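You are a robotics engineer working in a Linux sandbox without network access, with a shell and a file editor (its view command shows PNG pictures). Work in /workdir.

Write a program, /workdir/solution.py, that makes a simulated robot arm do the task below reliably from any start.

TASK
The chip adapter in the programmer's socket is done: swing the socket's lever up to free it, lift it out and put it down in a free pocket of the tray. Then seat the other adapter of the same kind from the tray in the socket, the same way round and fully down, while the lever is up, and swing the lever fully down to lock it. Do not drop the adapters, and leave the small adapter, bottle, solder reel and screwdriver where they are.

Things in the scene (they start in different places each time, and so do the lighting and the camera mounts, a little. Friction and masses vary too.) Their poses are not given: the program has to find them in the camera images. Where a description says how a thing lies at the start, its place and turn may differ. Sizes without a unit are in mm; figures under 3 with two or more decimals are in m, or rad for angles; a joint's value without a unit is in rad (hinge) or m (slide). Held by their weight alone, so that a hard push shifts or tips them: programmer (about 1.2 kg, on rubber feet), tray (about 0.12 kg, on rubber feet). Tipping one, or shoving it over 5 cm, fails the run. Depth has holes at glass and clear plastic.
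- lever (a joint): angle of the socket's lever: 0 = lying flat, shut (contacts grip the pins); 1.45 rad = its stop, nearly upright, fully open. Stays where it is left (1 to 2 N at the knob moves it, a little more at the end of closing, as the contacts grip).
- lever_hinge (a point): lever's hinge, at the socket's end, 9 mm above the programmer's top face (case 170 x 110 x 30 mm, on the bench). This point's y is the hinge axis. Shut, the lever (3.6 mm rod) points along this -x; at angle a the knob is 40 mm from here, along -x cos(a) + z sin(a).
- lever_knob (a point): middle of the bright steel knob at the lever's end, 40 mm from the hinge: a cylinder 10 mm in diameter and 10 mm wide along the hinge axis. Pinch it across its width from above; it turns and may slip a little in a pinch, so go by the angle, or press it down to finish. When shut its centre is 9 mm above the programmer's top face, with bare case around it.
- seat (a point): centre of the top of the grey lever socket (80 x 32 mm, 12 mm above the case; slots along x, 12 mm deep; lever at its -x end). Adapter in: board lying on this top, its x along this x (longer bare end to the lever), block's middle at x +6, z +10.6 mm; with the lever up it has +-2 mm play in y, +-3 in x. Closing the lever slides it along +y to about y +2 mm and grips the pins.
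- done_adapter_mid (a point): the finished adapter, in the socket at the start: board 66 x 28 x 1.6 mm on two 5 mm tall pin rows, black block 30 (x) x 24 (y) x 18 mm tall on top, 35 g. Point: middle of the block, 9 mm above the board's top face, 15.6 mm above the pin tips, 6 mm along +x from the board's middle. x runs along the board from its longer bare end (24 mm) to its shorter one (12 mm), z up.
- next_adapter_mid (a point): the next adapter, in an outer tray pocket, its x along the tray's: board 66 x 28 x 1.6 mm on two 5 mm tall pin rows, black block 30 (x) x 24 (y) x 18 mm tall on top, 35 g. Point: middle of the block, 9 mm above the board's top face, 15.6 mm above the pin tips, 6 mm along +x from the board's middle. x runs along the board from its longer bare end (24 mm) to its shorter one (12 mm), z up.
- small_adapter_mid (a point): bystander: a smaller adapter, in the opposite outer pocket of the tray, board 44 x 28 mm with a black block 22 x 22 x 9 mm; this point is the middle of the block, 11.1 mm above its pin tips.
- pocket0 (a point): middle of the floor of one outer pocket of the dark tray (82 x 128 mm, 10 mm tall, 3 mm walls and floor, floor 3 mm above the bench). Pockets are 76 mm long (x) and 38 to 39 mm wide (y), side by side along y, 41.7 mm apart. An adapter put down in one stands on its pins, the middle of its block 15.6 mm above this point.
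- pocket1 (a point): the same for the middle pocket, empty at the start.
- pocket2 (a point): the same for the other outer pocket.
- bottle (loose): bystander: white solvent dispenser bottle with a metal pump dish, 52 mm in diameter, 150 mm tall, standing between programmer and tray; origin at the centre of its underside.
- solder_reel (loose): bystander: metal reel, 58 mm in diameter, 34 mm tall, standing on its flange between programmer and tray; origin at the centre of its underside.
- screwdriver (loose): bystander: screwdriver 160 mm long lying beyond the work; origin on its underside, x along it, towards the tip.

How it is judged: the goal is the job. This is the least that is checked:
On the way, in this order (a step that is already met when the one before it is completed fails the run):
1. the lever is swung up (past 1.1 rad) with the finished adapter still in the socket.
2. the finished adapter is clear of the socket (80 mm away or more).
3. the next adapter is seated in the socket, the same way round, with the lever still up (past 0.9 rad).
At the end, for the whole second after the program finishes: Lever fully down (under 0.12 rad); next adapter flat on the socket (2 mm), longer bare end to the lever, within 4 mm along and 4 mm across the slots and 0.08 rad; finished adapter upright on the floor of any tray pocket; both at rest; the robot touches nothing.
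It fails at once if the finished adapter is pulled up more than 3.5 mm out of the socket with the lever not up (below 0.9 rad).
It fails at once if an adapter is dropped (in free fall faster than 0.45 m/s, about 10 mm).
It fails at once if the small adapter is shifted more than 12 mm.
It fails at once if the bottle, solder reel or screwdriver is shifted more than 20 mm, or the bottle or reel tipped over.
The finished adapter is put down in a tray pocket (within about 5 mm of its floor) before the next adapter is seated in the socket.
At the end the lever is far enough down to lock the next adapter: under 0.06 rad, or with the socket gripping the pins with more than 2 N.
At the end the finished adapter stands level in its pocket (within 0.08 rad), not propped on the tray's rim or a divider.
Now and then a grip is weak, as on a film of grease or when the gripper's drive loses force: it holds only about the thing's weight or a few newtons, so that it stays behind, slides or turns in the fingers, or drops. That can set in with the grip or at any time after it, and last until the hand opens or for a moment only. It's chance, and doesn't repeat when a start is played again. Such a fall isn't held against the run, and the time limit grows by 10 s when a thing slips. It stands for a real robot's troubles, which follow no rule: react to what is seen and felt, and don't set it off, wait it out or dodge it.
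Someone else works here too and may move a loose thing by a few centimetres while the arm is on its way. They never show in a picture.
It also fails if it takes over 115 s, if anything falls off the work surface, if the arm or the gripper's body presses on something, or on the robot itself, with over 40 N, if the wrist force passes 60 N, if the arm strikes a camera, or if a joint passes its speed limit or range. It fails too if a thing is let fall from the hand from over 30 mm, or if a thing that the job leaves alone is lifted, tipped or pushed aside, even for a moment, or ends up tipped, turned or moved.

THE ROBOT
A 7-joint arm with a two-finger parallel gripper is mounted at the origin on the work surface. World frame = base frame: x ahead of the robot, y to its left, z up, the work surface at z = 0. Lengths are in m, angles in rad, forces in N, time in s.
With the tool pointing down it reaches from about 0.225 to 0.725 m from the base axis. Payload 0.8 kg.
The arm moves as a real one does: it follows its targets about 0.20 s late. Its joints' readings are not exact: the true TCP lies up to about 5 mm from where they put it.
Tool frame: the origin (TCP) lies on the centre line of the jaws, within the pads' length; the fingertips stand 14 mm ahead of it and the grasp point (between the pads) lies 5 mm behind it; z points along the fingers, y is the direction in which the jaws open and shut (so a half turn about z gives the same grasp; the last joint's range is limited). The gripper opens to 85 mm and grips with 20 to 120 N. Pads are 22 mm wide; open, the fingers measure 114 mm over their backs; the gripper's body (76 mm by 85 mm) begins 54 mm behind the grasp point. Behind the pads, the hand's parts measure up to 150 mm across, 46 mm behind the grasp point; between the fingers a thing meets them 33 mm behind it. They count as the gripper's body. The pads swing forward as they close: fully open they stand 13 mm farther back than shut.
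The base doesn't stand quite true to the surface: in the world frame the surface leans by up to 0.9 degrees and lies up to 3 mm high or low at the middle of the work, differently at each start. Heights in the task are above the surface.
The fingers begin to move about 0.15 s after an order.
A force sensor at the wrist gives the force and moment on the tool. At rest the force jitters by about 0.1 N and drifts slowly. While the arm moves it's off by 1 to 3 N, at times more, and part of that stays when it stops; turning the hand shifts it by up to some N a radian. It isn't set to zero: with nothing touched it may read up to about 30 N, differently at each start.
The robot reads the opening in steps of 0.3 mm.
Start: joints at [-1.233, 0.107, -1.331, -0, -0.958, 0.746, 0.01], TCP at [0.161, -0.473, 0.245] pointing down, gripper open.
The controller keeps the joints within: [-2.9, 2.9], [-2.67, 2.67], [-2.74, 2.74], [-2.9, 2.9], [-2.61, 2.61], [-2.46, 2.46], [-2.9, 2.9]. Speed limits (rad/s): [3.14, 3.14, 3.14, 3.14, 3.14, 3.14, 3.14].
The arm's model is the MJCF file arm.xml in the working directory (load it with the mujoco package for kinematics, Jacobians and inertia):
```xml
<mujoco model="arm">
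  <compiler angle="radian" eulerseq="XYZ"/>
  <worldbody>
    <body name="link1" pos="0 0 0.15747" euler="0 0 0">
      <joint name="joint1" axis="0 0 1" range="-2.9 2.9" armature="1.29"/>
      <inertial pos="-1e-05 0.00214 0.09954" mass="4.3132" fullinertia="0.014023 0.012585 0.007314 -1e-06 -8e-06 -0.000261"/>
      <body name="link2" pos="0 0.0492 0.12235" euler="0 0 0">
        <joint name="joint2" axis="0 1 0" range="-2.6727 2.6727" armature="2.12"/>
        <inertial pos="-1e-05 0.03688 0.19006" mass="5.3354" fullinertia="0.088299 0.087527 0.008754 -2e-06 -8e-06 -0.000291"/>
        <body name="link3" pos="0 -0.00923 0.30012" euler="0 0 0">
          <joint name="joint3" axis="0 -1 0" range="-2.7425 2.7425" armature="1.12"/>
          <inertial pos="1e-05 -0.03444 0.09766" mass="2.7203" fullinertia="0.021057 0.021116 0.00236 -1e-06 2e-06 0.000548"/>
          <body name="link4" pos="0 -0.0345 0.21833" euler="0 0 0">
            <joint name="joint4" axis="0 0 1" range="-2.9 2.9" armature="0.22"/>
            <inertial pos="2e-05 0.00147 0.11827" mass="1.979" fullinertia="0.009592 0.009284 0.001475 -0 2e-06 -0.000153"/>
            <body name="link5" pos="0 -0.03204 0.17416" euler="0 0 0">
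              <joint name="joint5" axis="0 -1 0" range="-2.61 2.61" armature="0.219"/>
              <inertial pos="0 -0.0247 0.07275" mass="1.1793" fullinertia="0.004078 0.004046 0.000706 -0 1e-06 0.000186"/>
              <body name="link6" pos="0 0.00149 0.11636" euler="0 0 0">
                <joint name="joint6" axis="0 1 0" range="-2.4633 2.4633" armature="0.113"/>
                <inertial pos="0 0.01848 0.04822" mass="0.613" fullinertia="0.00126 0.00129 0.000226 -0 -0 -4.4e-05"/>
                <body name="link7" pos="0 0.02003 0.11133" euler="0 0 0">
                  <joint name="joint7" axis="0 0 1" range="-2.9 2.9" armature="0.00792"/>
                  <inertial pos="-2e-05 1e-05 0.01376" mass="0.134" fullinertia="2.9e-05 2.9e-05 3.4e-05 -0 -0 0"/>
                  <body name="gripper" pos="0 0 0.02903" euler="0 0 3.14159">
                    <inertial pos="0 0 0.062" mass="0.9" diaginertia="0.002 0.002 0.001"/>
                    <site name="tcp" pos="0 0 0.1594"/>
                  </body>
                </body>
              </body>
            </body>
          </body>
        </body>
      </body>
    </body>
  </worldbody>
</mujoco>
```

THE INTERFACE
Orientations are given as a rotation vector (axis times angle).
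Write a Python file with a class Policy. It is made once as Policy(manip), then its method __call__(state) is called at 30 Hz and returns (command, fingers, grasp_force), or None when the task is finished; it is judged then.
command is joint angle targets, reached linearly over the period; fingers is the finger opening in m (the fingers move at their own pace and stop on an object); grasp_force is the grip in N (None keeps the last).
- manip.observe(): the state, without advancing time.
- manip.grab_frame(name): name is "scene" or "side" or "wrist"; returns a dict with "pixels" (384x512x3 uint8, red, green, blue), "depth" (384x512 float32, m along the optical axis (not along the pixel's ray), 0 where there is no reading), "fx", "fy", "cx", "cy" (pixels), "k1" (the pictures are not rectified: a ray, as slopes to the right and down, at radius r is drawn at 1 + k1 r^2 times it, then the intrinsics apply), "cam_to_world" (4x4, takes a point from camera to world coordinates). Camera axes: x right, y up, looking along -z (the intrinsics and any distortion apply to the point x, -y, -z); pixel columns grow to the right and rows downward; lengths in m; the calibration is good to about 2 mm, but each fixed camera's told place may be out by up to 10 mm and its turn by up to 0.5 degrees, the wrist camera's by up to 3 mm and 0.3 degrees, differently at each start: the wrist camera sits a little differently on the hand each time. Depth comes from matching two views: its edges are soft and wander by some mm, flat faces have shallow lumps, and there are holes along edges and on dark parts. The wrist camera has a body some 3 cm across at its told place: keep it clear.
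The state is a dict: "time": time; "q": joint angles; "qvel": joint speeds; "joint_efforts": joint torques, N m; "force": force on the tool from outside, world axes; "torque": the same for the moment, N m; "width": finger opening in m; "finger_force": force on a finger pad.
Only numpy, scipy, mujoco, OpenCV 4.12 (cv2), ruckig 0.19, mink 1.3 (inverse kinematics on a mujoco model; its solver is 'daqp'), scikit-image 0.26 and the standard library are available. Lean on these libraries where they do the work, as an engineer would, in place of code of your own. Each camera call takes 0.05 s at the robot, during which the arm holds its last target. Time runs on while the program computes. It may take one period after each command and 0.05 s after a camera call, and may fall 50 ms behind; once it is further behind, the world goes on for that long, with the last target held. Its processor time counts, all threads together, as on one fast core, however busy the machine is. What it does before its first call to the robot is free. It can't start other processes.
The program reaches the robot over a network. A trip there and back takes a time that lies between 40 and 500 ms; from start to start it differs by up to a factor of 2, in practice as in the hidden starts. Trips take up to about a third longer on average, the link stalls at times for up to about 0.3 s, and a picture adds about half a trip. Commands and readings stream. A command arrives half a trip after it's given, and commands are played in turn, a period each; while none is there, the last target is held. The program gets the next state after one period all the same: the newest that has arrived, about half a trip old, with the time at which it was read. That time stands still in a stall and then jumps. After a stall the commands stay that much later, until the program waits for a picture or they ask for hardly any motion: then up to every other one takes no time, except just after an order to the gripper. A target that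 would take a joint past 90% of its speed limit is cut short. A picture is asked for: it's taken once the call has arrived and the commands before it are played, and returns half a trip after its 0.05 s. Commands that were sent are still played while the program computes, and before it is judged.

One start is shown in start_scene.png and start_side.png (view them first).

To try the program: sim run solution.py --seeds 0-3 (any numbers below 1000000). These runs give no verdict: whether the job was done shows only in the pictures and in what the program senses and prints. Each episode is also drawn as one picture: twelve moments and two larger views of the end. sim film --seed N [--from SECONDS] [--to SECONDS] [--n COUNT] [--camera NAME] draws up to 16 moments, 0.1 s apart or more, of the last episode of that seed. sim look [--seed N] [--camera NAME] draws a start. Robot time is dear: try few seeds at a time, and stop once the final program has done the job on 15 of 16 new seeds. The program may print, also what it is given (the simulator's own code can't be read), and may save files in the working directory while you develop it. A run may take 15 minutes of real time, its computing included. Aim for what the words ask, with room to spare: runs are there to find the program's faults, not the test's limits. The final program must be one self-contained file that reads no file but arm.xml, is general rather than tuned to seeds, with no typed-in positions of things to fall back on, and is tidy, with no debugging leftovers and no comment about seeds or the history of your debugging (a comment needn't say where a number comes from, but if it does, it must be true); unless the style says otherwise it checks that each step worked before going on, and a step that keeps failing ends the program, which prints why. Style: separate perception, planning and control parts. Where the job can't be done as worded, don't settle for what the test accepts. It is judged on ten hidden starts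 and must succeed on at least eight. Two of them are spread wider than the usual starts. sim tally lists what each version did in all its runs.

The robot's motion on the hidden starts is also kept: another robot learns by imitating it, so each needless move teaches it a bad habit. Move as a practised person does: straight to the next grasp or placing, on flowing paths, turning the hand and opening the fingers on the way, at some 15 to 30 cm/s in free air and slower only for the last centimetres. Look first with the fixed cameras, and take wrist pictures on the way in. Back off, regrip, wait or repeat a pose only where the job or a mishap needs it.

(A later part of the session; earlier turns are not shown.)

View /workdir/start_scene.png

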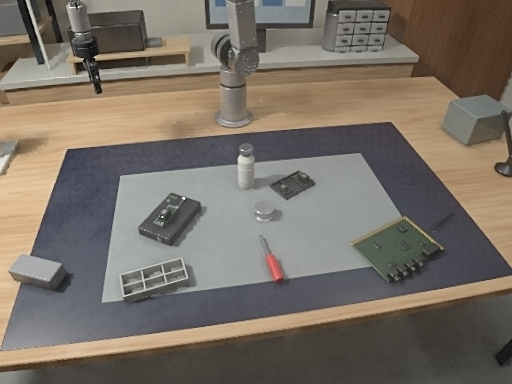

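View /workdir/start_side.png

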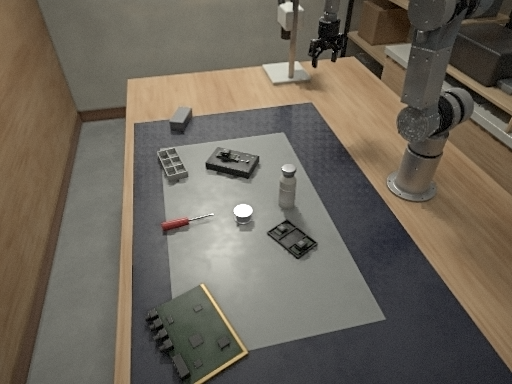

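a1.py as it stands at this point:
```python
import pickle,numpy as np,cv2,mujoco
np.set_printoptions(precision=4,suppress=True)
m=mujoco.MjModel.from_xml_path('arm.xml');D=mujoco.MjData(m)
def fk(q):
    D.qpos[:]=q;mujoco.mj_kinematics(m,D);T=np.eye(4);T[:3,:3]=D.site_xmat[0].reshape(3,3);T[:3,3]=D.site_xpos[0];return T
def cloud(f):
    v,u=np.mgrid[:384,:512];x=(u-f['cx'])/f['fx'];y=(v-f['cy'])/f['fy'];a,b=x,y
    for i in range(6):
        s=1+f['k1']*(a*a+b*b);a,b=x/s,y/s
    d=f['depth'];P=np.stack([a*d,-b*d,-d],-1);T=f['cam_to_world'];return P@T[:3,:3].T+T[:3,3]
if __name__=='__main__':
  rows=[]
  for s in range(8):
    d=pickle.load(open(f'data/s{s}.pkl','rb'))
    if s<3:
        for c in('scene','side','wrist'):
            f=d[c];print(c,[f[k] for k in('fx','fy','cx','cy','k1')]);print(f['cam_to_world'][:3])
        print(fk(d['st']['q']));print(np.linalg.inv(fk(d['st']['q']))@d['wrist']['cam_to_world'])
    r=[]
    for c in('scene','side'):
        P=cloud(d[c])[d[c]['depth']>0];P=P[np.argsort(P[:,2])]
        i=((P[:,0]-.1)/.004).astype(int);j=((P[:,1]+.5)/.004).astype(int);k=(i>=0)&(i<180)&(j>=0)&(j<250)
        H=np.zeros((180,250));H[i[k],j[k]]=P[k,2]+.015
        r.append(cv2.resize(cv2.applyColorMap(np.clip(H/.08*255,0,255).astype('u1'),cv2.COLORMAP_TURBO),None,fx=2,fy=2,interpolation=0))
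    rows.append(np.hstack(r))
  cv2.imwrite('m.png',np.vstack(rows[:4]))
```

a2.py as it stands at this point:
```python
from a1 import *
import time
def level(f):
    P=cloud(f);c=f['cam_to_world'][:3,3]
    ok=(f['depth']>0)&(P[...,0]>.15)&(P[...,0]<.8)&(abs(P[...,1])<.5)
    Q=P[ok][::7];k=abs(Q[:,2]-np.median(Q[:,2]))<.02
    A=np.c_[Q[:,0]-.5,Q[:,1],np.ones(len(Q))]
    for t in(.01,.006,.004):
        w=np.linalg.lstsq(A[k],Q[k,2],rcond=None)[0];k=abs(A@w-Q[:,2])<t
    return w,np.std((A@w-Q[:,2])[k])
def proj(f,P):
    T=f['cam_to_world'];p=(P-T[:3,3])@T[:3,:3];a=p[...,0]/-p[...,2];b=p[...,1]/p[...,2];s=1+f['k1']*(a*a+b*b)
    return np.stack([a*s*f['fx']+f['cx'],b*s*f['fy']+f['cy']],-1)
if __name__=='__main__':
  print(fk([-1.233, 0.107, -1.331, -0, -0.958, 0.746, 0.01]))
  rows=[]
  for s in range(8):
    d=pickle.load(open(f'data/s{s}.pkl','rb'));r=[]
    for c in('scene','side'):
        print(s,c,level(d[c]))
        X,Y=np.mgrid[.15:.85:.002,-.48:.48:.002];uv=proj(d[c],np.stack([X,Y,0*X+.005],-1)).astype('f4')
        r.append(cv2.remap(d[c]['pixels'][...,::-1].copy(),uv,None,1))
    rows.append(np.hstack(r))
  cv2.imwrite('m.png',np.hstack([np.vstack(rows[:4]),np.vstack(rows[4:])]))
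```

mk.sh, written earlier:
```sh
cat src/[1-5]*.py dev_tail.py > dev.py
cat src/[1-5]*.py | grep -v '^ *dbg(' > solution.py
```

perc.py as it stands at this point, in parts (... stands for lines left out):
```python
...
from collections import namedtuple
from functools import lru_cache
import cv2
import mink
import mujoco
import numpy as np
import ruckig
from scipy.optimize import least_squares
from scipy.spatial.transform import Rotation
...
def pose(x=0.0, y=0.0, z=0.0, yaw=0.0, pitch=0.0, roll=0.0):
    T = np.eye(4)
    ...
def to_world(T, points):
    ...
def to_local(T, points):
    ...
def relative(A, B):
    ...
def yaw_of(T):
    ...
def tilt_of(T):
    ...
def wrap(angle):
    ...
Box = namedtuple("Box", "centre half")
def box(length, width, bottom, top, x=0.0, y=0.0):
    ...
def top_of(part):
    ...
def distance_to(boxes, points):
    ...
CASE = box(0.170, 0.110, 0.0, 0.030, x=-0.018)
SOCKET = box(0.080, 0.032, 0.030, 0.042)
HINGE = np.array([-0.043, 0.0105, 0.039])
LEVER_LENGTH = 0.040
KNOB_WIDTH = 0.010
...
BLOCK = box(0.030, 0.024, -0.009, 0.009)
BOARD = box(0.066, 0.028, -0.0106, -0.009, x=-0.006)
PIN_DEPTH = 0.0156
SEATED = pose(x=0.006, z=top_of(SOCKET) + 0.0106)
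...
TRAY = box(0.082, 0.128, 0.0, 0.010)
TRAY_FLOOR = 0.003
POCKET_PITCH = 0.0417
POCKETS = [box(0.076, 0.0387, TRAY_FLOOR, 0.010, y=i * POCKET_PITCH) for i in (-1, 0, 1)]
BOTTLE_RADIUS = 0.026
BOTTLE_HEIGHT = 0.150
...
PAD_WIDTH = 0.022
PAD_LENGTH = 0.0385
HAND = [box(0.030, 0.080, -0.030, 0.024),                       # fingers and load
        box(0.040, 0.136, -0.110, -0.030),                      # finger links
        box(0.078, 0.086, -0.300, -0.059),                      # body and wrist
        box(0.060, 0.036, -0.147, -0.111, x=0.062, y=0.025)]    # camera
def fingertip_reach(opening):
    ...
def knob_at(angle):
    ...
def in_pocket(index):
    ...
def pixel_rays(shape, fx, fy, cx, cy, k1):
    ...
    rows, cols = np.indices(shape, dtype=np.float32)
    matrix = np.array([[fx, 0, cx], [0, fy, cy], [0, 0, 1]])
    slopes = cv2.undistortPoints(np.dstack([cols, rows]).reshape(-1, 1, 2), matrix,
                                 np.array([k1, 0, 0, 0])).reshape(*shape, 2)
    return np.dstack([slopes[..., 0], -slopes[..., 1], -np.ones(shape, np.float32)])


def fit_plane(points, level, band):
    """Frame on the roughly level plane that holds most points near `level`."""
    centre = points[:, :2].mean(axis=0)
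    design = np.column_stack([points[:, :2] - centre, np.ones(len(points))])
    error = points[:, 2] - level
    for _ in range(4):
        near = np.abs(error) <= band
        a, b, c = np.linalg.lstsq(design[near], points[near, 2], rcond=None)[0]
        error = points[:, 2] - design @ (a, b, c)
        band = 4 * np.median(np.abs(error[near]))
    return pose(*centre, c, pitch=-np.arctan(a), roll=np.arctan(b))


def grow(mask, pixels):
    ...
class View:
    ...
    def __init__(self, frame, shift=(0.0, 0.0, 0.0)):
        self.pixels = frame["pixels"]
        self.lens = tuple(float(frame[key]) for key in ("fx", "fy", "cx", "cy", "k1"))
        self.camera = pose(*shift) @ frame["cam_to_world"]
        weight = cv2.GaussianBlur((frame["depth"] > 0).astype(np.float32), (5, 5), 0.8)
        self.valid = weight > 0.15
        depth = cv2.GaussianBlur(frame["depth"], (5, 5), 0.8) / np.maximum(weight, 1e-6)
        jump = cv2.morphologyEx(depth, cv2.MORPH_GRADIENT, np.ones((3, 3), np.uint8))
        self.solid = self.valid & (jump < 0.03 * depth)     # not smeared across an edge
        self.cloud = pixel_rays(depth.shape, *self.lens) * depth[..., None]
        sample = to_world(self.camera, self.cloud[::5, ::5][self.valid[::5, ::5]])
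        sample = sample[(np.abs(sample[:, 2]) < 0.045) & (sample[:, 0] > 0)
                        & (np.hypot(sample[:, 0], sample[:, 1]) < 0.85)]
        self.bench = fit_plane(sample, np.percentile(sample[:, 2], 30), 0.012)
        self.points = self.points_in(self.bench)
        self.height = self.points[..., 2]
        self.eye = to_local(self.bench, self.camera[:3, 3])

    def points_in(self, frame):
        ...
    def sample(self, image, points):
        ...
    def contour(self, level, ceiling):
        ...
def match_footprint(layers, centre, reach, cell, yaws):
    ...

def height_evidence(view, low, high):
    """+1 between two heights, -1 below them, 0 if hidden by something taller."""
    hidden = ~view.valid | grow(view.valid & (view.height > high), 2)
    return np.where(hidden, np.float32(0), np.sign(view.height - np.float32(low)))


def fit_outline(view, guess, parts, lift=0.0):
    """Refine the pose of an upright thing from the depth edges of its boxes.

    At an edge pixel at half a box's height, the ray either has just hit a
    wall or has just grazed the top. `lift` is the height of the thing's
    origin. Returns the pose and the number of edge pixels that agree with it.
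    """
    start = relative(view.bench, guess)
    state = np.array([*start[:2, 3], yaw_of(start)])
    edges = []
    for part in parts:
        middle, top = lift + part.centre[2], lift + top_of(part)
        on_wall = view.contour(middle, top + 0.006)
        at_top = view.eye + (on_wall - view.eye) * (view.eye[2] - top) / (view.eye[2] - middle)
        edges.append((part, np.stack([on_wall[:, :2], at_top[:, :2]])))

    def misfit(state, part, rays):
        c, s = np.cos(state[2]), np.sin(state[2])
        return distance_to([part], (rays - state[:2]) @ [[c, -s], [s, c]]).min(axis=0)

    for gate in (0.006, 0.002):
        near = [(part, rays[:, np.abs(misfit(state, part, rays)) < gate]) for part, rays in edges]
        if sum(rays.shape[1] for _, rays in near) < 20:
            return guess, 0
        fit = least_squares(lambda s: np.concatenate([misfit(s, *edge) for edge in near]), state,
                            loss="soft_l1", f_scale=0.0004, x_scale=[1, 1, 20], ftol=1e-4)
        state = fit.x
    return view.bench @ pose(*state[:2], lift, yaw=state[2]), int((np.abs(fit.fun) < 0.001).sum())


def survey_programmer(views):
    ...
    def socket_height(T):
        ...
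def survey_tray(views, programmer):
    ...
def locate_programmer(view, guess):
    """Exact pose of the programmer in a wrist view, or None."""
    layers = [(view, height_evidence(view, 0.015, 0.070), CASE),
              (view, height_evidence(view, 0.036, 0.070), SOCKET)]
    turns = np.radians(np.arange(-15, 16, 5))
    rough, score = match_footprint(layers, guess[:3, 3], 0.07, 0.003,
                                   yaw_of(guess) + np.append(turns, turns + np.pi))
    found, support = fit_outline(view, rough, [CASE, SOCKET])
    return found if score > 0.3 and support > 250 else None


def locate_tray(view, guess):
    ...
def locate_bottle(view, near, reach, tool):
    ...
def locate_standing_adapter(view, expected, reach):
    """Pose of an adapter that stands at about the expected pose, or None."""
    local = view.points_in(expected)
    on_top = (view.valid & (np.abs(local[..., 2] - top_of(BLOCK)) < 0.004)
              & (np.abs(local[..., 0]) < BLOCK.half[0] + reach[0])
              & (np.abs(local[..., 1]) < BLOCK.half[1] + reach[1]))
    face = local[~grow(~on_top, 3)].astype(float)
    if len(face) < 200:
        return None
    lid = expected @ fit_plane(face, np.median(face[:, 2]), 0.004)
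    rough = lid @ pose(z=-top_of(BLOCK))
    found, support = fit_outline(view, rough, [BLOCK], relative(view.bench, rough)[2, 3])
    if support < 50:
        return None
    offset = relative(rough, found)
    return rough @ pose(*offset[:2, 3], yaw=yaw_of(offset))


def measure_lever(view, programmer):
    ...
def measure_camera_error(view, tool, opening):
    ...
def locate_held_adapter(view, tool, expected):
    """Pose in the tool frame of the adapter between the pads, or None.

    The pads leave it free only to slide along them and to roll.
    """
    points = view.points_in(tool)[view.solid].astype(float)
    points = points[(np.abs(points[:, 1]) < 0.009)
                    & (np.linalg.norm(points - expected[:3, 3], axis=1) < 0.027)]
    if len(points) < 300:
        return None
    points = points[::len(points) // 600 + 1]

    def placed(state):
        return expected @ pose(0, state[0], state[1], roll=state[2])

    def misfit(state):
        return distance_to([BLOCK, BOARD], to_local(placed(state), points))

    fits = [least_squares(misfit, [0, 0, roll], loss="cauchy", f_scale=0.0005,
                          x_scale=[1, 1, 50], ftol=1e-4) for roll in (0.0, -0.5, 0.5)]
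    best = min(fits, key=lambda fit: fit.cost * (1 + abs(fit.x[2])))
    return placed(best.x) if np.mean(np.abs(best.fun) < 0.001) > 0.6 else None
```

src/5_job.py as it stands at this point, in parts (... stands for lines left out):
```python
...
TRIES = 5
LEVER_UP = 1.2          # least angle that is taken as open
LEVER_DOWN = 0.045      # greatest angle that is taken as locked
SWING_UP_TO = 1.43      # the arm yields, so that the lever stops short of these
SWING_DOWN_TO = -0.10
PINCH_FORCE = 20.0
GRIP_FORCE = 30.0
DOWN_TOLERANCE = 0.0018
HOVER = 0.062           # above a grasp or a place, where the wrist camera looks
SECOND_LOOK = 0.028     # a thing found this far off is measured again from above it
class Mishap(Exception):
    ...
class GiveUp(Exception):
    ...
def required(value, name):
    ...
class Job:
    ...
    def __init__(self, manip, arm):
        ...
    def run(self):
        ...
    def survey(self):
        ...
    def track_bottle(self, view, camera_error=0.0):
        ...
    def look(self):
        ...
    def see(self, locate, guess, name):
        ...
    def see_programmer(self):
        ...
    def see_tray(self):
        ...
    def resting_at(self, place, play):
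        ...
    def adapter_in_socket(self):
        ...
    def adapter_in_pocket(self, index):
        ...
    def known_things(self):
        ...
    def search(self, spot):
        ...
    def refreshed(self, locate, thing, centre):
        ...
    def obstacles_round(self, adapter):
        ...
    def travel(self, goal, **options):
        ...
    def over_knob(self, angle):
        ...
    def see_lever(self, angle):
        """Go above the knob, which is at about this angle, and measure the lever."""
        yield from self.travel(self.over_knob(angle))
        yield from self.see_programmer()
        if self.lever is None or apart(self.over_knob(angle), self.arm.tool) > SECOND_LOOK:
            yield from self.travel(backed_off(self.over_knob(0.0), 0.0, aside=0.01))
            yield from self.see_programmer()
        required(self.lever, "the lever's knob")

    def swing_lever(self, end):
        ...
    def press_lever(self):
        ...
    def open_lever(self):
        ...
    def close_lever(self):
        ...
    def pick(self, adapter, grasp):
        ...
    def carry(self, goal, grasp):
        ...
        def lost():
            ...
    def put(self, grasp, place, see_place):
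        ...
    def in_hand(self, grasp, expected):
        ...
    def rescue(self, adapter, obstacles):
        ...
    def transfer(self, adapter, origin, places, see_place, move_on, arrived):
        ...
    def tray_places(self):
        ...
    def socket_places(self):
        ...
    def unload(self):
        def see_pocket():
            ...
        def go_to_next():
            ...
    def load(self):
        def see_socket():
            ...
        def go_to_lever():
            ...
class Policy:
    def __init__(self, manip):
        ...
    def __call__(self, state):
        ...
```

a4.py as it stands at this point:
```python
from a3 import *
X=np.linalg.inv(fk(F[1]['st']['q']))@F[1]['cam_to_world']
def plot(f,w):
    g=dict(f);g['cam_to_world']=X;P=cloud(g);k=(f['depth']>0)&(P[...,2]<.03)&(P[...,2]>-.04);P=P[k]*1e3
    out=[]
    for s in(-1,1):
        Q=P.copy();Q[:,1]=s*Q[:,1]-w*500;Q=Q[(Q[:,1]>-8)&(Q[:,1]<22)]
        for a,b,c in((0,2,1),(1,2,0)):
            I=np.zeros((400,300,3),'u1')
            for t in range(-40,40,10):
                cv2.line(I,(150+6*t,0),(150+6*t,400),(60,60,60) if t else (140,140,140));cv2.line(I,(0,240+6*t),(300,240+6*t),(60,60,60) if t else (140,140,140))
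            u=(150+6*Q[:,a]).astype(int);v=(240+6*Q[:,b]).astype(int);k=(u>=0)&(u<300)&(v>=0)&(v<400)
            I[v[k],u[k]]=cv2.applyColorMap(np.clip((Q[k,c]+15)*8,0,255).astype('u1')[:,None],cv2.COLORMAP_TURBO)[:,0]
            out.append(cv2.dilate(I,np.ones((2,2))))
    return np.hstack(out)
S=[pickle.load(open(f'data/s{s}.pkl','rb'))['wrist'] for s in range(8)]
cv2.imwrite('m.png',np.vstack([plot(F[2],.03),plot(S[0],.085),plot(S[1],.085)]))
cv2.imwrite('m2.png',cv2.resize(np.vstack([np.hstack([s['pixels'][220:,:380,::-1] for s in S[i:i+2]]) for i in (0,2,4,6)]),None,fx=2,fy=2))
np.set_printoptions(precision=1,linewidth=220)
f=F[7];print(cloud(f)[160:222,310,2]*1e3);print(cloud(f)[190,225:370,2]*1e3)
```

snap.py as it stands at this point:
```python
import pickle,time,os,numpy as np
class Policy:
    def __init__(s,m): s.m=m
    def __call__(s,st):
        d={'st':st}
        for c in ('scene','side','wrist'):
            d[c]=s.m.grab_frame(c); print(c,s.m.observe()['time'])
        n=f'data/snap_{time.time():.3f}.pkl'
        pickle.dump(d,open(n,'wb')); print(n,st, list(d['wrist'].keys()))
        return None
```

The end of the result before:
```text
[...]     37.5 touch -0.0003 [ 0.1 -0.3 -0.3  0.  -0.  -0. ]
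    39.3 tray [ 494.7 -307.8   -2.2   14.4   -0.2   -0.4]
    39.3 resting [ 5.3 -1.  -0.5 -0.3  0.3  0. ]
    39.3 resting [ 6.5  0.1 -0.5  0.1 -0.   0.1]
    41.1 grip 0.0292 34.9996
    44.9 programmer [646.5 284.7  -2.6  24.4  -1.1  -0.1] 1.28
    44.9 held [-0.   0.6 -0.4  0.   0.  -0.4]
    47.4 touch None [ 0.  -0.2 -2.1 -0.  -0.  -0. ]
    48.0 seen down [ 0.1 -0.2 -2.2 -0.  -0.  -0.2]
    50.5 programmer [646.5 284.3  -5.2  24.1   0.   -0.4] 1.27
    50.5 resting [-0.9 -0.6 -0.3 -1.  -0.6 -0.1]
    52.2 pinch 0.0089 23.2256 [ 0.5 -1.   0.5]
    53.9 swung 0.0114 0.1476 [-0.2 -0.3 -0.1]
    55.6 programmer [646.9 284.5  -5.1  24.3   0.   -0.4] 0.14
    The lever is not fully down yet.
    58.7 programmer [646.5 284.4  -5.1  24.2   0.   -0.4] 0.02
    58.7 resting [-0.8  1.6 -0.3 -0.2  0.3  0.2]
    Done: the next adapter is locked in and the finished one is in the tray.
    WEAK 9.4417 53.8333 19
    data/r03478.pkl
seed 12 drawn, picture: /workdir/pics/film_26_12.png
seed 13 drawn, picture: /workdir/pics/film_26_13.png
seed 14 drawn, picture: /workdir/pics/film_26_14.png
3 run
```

```bash
cd /workdir; python - <<'E'
import pickle,cv2,numpy as np
from dev import *
I=[];H=[]
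for n,ids in(('r57699',(3,4)),('r89378',(3,10)),('r03478',(3,7))):
    l,F=pickle.load(open(f'data/{n}.pkl','rb'))
    for i in ids:
        f=F[i];v=View(f,f['cam_to_world'],None);I.append(f['pixels'][...,::-1]);H.append(cv2.applyColorMap((np.clip(np.interp(v.height,[-.004,.004,.07],[1,100,255]),1,255)*v.valid).astype('u1'),cv2.COLORMAP_TURBO))
cv2.imwrite('m.png',np.vstack([np.hstack(x) for x in(I[:3],H[:3],I[3:],H[3:])]))
E
```

View /workdir/m.png

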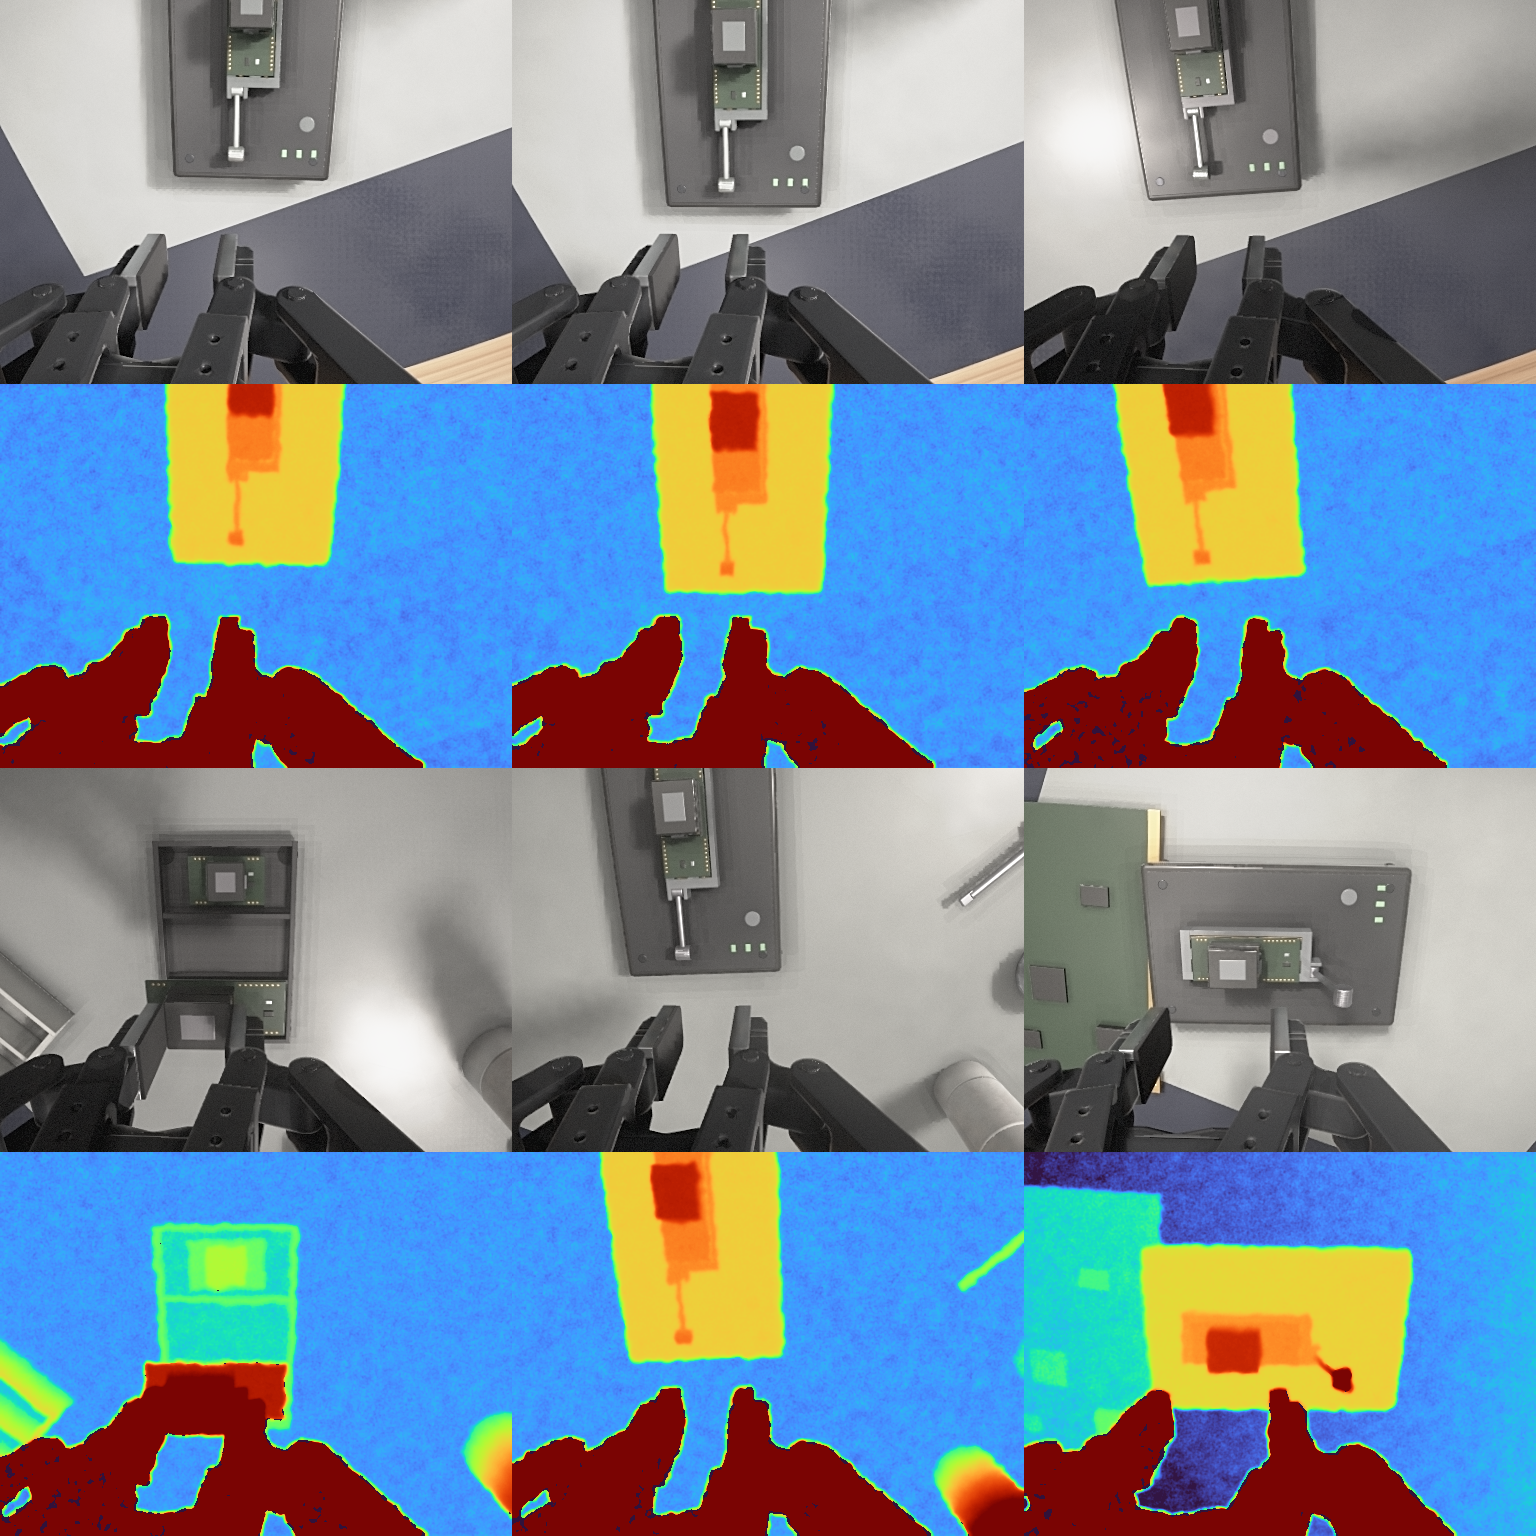

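```bash
cd /workdir; cat > ed.py <<'E'
def ed(n,*pairs):
    s=open(n).read()
    for a,b in pairs:
        assert a in s,a
        s=s.replace(a,b)
    open(n,'w').write(s)
def between(n,a,b,new):
    s=open(n).read();i=s.index(a);j=s.index(b,i);open(n,'w').write(s[:i]+new+s[j:])
E
python - <<'E'
from ed import *
P='src/2_perc.py'
between(P,'def fit_plane','def grow','''def fit_plane(points, tolerance):
    """Frame on the roughly level plane that has most points on it and few below it."""
    centre = points[:, :2].mean(axis=0)
    design, z = np.column_stack([points[:, :2] - centre, np.ones(len(points))]), points[:, 2]
    triples = np.random.default_rng(0).integers(len(points), size=(120, 3))
    trials = (np.linalg.pinv(design[triples]) @ z[triples, None])[..., 0]
    step = len(points) // 1000 + 1
    errors = (z[::step] - trials @ design[::step].T) / tolerance
    plane = trials[np.argmax((np.exp(-errors ** 2) - 2 * (errors < -2)).sum(axis=1))]
    for _ in range(3):
        near = np.abs(z - design @ plane) < tolerance
        plane = np.linalg.lstsq(design[near], z[near], rcond=None)[0]
    return pose(*centre, plane[2], pitch=-np.arctan(plane[0]), roll=np.arctan(plane[1]))


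''')
ed(P,("fit_plane(sample, np.percentile(sample[:, 2], 30), 0.012)","fit_plane(sample, 0.0006 + 0.007 * self.camera[2, 3] ** 2)"),
("fit_plane(face, np.median(face[:, 2]), 0.004)","fit_plane(face, 0.001)"),
("def fit_outline(view, guess, parts, lift=0.0):","def fit_outline(view, guess, parts, reach, lift=0.0):"),
("for gate in (0.006, 0.002):","for gate in (reach, 0.002):"),
('''`lift` is the height of the thing's
    origin. Returns the pose and the number of edge pixels that agree with it.''','''Edges are sought within `reach` of the
    guess, and `lift` is the height of the thing's origin. Returns the pose
    and the number of edge pixels that agree with it.'''),
("    found, support = fit_outline(view, rough, [CASE, SOCKET])","    rough, _ = fit_outline(view, rough, [CASE], 0.020)\n    found, support = fit_outline(view, rough, [CASE, SOCKET], 0.003)"),
("[TRAY])","[TRAY], 0.006)"),
("[BLOCK], relative(view.bench, rough)[2, 3])","[BLOCK], 0.006, relative(view.bench, rough)[2, 3])"),
("        return distance_to([BLOCK, BOARD], to_local(placed(state), points))","        return distance_to(from_above, to_local(placed(state), points))"),
("    points = points[::len(points) // 600 + 1]\n","    points = points[::len(points) // 600 + 1]\n    from_above = [box(0.1, 2 * part.half[1], -0.05, top_of(part)) for part in (BLOCK, BOARD)]\n"),
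('''[0, 0, roll], loss="cauchy", f_scale=0.0005,
                          x_scale=[1, 1, 50], ftol=1e-4) for roll in (0.0, -0.5, 0.5)]''','''[0.0, -slide, roll], loss="cauchy", f_scale=0.0005,
                          x_scale=[0.003, 0.003, 0.15], ftol=1e-3, max_nfev=20)
            for slide in (0.001, 0.008) for roll in (0.0, -0.5, 0.5)]'''))
ed('src/5_job.py',('''        if self.lever is None or apart(self.over_knob(angle), self.arm.tool) > SECOND_LOOK:
            yield from self.travel(backed_off(self.over_knob(0.0), 0.0, aside=0.01))
''','''        if self.lever is None or apart(self.over_knob(angle), self.arm.tool) > SECOND_LOOK:
            yield from self.travel(backed_off(self.over_knob(0.0), 0.01))
'''))
E
sh mk.sh; cat > t6.py <<'E'
import dev,pickle,glob,time
from dev import *
from a1 import fk
np.set_printoptions(precision=1,suppress=True,linewidth=200)
class M:
    def grab_frame(s,n):return s.f
for n in 'r57699 r89378 r03478 r17714 r87932'.split():
    l,F=pickle.load(open(f'data/{n}.pkl','rb'));V=[View(f,f['cam_to_world'],None) for f in F[:2]];P=survey_programmer(V);T=survey_tray(V,P);print(n)
    m=M();m.f=F[2];C=Cameras(m);C.calibrate(fk(F[2]['st']['q']),.0853)
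    for f in F[3:]:
        if f['name']!='wrist':continue
        m.f=f;v=C.wrist();t=f['st']['time']
        if apart(v.tool,P)<.15:p=locate_programmer(v,P);dbg(None,t,'P',p,measure_lever(v,p))
        else:dbg(None,t,'T',locate_tray(v,T))
        if abs(f['st']['width']-.029)<.002:
            g=block_grasp(1);t0=time.time();h=locate_held_adapter(v,np.linalg.inv(g.offset));dbg(None,'      held',h if h is None else g.offset@h,time.time()-t0)
E
OMP_NUM_THREADS=1 python t6.py
```

```bash
cd /workdir; sed -i "s/; print(c,s.m.observe()\['time'\])//; s/; print(n,st, list(d\['wrist'\].keys()))/; print(n)/" snap.py; sim run snap.py --seeds 100-129 > snap.log; python - <<'E'
import re,os
for s,n in re.findall(r'seed (\d+): ran.*?(data/snap\S+)',open('snap.log').read(),re.S):os.rename(n,f'data/s{s}.pkl')
E
cat > t7.py <<'E'
import dev,pickle
from dev import *
from a1 import fk
from a2 import proj
np.set_printoptions(precision=1,suppress=True,linewidth=200)
mf=match_footprint
def g(*a):r=mf(*a);sc.append(round(r[1],2));return r
dev.match_footprint=g;I=[]
for s in range(100,130):
    d=pickle.load(open(f'data/s{s}.pkl','rb'));t=fk(d['st']['q']);V=[View(d[c],d[c]['cam_to_world'],t) for c in('scene','side')];sc=[]
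    P=survey_programmer(V);T=survey_tray(V,P);B=[locate_bottle(v,(P+T)[:3,3]/2,.28) for v in V];b=np.mean([x for x in B if x is not None],0)*(1,1,0)
    G=plan_carry(P@SEATED,[T@in_pocket(i) for i in(0,-1,1)],knob_grasp(P,1.4),b)
    print(s,sc,P[:2,3]*1e3,round(np.degrees(yaw_of(P))),T[:2,3]*1e3,round(np.degrees(yaw_of(T))),[x if x is None else x[:2]*1e3 for x in B],measure_camera_error(View(d['wrist'],d['wrist']['cam_to_world'],t),.0853)*1e3,'clear',round(bottle_clearance(lever_swing(P,0,1.4),b).min()*1e3),bottle_clearance([X@G.offset for X in[P@SEATED]+[T@in_pocket(i) for i in(-1,1)]],b)*1e3)
    im=d['scene']['pixels'][...,::-1].copy()
    for X,k in((P,CASE),(T,TRAY)):cv2.polylines(im,[proj(d['scene'],to_world(X,k.centre+k.half*[[1,1,1],[1,-1,1],[-1,-1,1],[-1,1,1]])).round().astype('i4')],1,(0,0,255))
    I.append(im[120:300,90:410])
cv2.imwrite('m.png',np.vstack([np.hstack(I[i:i+5]) for i in range(0,30,5)]))
E
python t7.py
```

View /workdir/m.png

```text
r57699
    4.9167 P [452.6 218.5  -4.8 -22.5  -0.7  -0.2] 0.02
    6.0917 P [452.6 218.7  -4.7 -22.6  -0.6  -0.2] 0.03
r89378
    4.85 P [470.9 136.3  -0.4 -16.9   0.5  -0.2] 0.01
    6.1083 P [470.6 136.6  -0.4 -17.1   0.5  -0.2] 0.01
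    12.3667 P [469.9 137.9  -0.7 -17.1   0.8  -0.3] 0.03
    14.6167 P [470.3 136.9  -0.4 -17.    0.5  -0.2] 0.02
    20.9083 P [470.  137.9  -0.7 -17.1   0.8  -0.3] 1.33
    26.125 T [ 613.1 -208.8   -3.6  -34.7    0.8   -0.4]
          held [  0.   -0.1 -10.8   0.    0.    0.4] 0.04
    27.7833 T [ 612.6 -208.7   -3.8  -34.6    0.9   -0.4]
          held [ -0.   -0.1 -10.8   0.    0.    0.7] 0.0436
    30.1167 T [ 612.8 -209.3   -4.1  -34.8    0.9   -0.4]
          held [  0.   -0.2 -10.7   0.    0.    0.1] 0.0412
    31.7917 T [ 612.6 -209.4   -3.8  -34.7    0.9   -0.4]
          held [  0.   -0.1 -10.8   0.    0.    0.7] 0.039
    34.0667 T [ 613.1 -209.3   -4.   -35.     0.8   -0.4]
          held [  0.   -0.1 -10.7   0.    0.   -0.1] 0.0401
    35.7333 T [ 612.3 -209.4   -3.8  -34.6    0.9   -0.4]
          held [ -0.   -0.2 -10.8   0.    0.    0.9] 0.0381
    38.0583 T [ 613.  -209.4   -4.1  -35.     0.8   -0.4]
          held [  0.   -0.1 -10.7   0.    0.    0.2] 0.0384
    39.8583 T [ 612.6 -209.2   -3.8  -34.7    0.9   -0.4]
          held [ -0.   -0.2 -10.8   0.    0.    0.8] 0.0374
    42.1667 T [ 612.9 -209.4   -4.   -35.     0.9   -0.4]
          held [  0.   -0.2 -10.7   0.    0.    0.1] 0.0408
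r03478
    5.05 P [647.4 284.5  -5.1  24.6   0.   -0.4] 0.03
    6.1917 P [647.6 284.5  -5.1  24.3   0.   -0.4] 0.02
    12.2417 P [646.8 284.8  -4.9  24.2  -0.1  -0.6] 1.02
    14.3583 P [646.6 284.5  -5.1  24.3   0.   -0.4] 1.03
    19.625 P [646.8 284.8  -5.   24.3  -0.1  -0.6] 1.27
    21.0417 P [647.2 284.5  -4.9  24.1  -0.1  -0.6] 1.25
    27.4167 P [647.1 284.3  -5.   24.2  -0.1  -0.6] 1.26
    34.175 T [ 494.6 -307.7   -2.2   14.4   -0.2   -0.4]
          held [ 0.  -1.3 -1.3  0.   0.  -0.3] 0.044
    35.625 T [ 495.2 -307.6   -2.2   14.6   -0.3   -0.3]
          held [ 0.  -1.3 -1.2  0.   0.  -0.1] 0.0434
    39.325 T [ 494.7 -307.8   -2.2   14.4   -0.2   -0.4]
    44.85 P [646.9 284.5  -5.   24.2  -0.1  -0.6] 1.26
          held [ 0.  -0.6 -0.4  0.   0.   0.4] 0.0383
    47.95 P [646.5 284.7  -4.9  24.3  -0.1  -0.6] None
          held [ 0.  -0.5 -0.4  0.   0.   1.9] 0.0361
    50.45 P [646.5 284.4  -5.2  24.1   0.   -0.4] 1.27
    55.6 P [646.9 284.5  -5.1  24.3   0.   -0.4] 0.14
    58.6667 P [646.5 284.4  -5.1  24.2   0.   -0.4] 0.02
r17714
    4.0667 P [ 635.2 -164.6   -4.3  -24.6    0.9    0.1] 0.02
    10.775 P [ 634.8 -163.6   -4.1  -24.6    1.1   -0.1] 1.37
    15.575 T [500.7 112.8  -0.5  23.1   0.9   0.5]
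          held [-0.  -0.7 -0.   0.   0.   0.5] 0.047
    19.5417 T [501.1 113.   -0.6  23.    0.9   0.5]
    24.1167 P [ 634.7 -163.4   -4.1  -24.6    1.1   -0.1] 1.38
          held [-0.  -0.1 -0.   0.   0.   1.1] 0.0387
    26.5167 P [ 634.9 -163.6   -3.8  -24.5    1.1   -0.2] 1.36
          held [ 0.  -0.7 -7.4  0.   0.   2.1] 0.0382
    28.75 P [ 634.7 -163.8   -4.2  -24.8    0.9    0.1] 1.35
    34.4 P [ 634.8 -164.3   -4.3  -24.8    0.9    0.1] 0.02
r87932
    4.6333 P [524.9 118.   -3.5  30.4   1.    0.4] 0.01
    10.5167 P [522.9 118.4  -3.2  30.    1.1   0.2] 1.31
    15.0583 T [ 623.9 -171.    -4.6   -6.9    1.1   -0.3]
          held [ 0.  -1.1 -5.4  0.   0.   0.8] 0.041
    19.325 T [ 624.1 -171.1   -4.7   -6.4    1.1   -0.3]
    24.075 P [522.9 118.4  -3.3  30.    1.    0.2] 1.31
          held [ 0.  -0.7 -0.5  0.   0.   0.8] 0.0417
    28.6917 P [522.6 118.1  -3.4  29.9   1.    0.4] 1.29
    33.7417 P [522.9 118.1  -3.5  30.    1.    0.4] 0.09
```

```text
100 [0.72, 0.6] [ 606. -210.] -30 [498. 336.] 30 [array([477.4,  23.5]), array([480.3,  11.8])] [-1.7 -0.3 -1.4] clear 104 [171.8 165.9 230.7]
101 [0.77, 0.58] [642. 294.] 0 [ 582. -324.] -7 [array([472.7, -44.6]), array([468.7, -54.1])] [-0.8  0.4 -2.2] clear 268 [261.8 256.4 182. ]
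102 [0.69, 0.6] [ 456. -324.] -15 [498. 186.] 7 [array([489.1,  -0.3]), array([497.2,  -7.1])] [ 1.1 -0.6  2.2] clear 215 [212.2  80.7 164.1]
103 [0.61, 0.35] [642. 138.] 22 [ 534. -126.] 15 [array([483.7, -18.6]), array([479.6,   0.4])] [-1.2  1.1 -0.8] clear 67 [126.6 103.1  19.7]
104 [0.61, 0.51] [ 540. -234.] -30 [618. 228.] -7 [array([496.3,  12.2]), array([486.2,  17.9])] [-1.5 -0.9 -0.9] clear 104 [174.1 133.1 212.3]
105 [0.75, 0.7] [ 606. -258.] 0 [540. 120.] 7 [array([446.9,   4.3]), array([453.7,   8.1])] [ 1.1  2.9 -2.2] clear 167 [228.6  31.4  58.1]
106 [0.8, 0.6] [546. 294.] 0 [ 600. -210.] -22 [array([483.3,  34.5]), array([498.4,  38.9])] [ 0.5  0.4 -2. ] clear 174 [145.  220.4 156.4]
107 [0.64, 0.55] [ 576. -294.] 15 [582. 126.] 30 [array([445.8,  34.2]), array([439.8,  40.2])] [-0.1  0.8  0.2] clear 250 [289.5  78.   81. ]
108 [0.71, 0.62] [ 540. -180.] -7 [528. 186.] 30 [array([459.2,  72.4]), array([468.4,  74.6])] [-2.2 -0.5  1.4] clear 137 [188.7  24.   50.6]
109 [0.77, 0.54] [678. 162.] -15 [ 618. -252.] 7 [array([469.6, -15.8]), array([471.3, -15.5])] [ 0.7  2.7 -0.5] clear 150 [156.1 242.  163.8]
110 [0.86, 0.7] [630. 192.] 0 [ 696. -114.] 15 [array([506.4,  18.1]), array([517. ,   2.9])] [-1.5 -0.1 -2.3] clear 99 [138.1 171.7 109.3]
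111 [0.63, 0.42] [ 510. -240.] 7 [480. 300.] -60 [array([513.9, -74.2]), array([535.8, -82.4])] [-0.8  0.3 -1.5] clear 77 [ 51.5 263.9 299.2]
112 [0.67, 0.64] [ 612. -240.] -30 [438. 270.] -15 [array([522.9,  17.2]), array([508.9,   4.6])] [ 0.3  1.5 -1. ] clear 113 [183.2 146.8 204. ]
113 [0.69, 0.53] [534.  90.] 30 [ 636. -282.] -22 [array([520.7, -49.9]), array([542.3, -54.6])] [ 2.6 -0.1 -0.1] clear 38 [ 64.5 202.9 139.1]
114 [0.71, 0.55] [462. 276.] 15 [ 468. -234.] -7 [array([502.8,  15.1]), array([512.8,   8.2])] [-1.1 -0.2  1.1] clear 184 [153.7 225.5 142.1]
115 [0.66, 0.66] [480. 180.] 22 [ 492. -216.] -7 [array([495.7,  14.5]), array([502.3,  22.4])] [ 1.1 -0.4  2.4] clear 73 [ 50.2 210.1 126.7]
116 [0.65, 0.62] [ 522. -240.] 30 [582. 234.] 7 [array([482.1, -58.1]), array([495.3, -54.2])] [ 2.4 -2.  -0. ] clear 109 [111.6 143.9 217.9]
117 [0.73, 0.67] [486. 204.] -15 [ 528. -108.] -30 [array([444.9, -26.2]), array([451.9, -29.6])] [ 0.9 -0.1  2.7] clear 158 [123.3  43.5  21. ]
118 [0.7, 0.45] [624. 204.] -22 [ 492. -132.] -53 [array([501.6,  46.5]), array([516.3,  50. ])] [ 0.3 -1.3  0.6] clear 104 [123.2 132.1  67.7]
119 [0.58, 0.55] [ 624. -192.] -22 [588. 138.] -30 [array([444.1,  10.9]), array([451.8,  26.3])] [-2.8  0.5 -1.3] clear 116 [184.6  70.  151.9]
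120 [0.68, 0.62] [ 546. -318.] 7 [588. 240.] -7 [array([437.4,  13.6]), array([440.4,  14. ])] [ 0.7 -1.4 -0.4] clear 238 [279.1 111.  183.9]
121 [0.61, 0.71] [ 528. -210.] 7 [552. 324.] -7 [array([460.9, -60.3]), array([482.7, -61.1])] [ 2.1  2.  -2. ] clear 51 [ 90.4 232.2 315.6]
122 [0.71, 0.71] [ 624. -270.] -15 [510. 204.] -30 [array([457. , -75.7]), array([462. , -83.9])] [-0.8  0.4  0.6] clear 96 [163.8 143.5 216.1]
123 [0.81, 0.64] [618. 186.] -22 [ 456. -222.] -15 [array([462.1,  -0.4]), array([458.4, -12.5])] [-0.7 -0.7 -1.5] clear 155 [129.6 186.5 103.4]
124 [0.71, 0.51] [486. 312.] 15 [ 594. -102.] 7 [array([427.8, -38.5]), array([418.1, -46.6])] [-1.4  0.4 -0.5] clear 247 [283.6 117.4  75.7]
125 [0.62, 0.6] [ 558. -132.] -22 [480. 198.] 30 [array([524.1,  52.5]), array([521.6,  67.3])] [ 0.6  1.1 -1.2] clear 59 [116.6  34.3 117.7]
126 [0.66, 0.59] [ 540. -246.] 30 [468. 120.] 30 [array([455.3,   5.6]), array([457.1, -24.7])] [-0.4 -0.9 -1.3] clear 158 [133.8  19.8  89.4]
127 [0.67, 0.7] [ 504. -114.] 30 [606. 234.] 22 [array([427.8,  62.6]), array([431.9,  64. ])] [-0.6 -0.6 -0.4] clear 99 [125.6 142.5 169.3]
128 [0.78, 0.55] [432. 336.] -7 [ 600. -150.] 30 [array([467.6, -27.5]), array([477.6, -38. ])] [ 2.2  1.7 -0.4] clear 299 [259.6 142.6  59.8]
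129 [0.68, 0.56] [492. 348.] 30 [ 540. -228.] -7 [array([441.6,  30.9]), array([444.4,  34.1])] [-1.4 -1.5  0.4] clear 188 [203.7 239.2 163.4]
```

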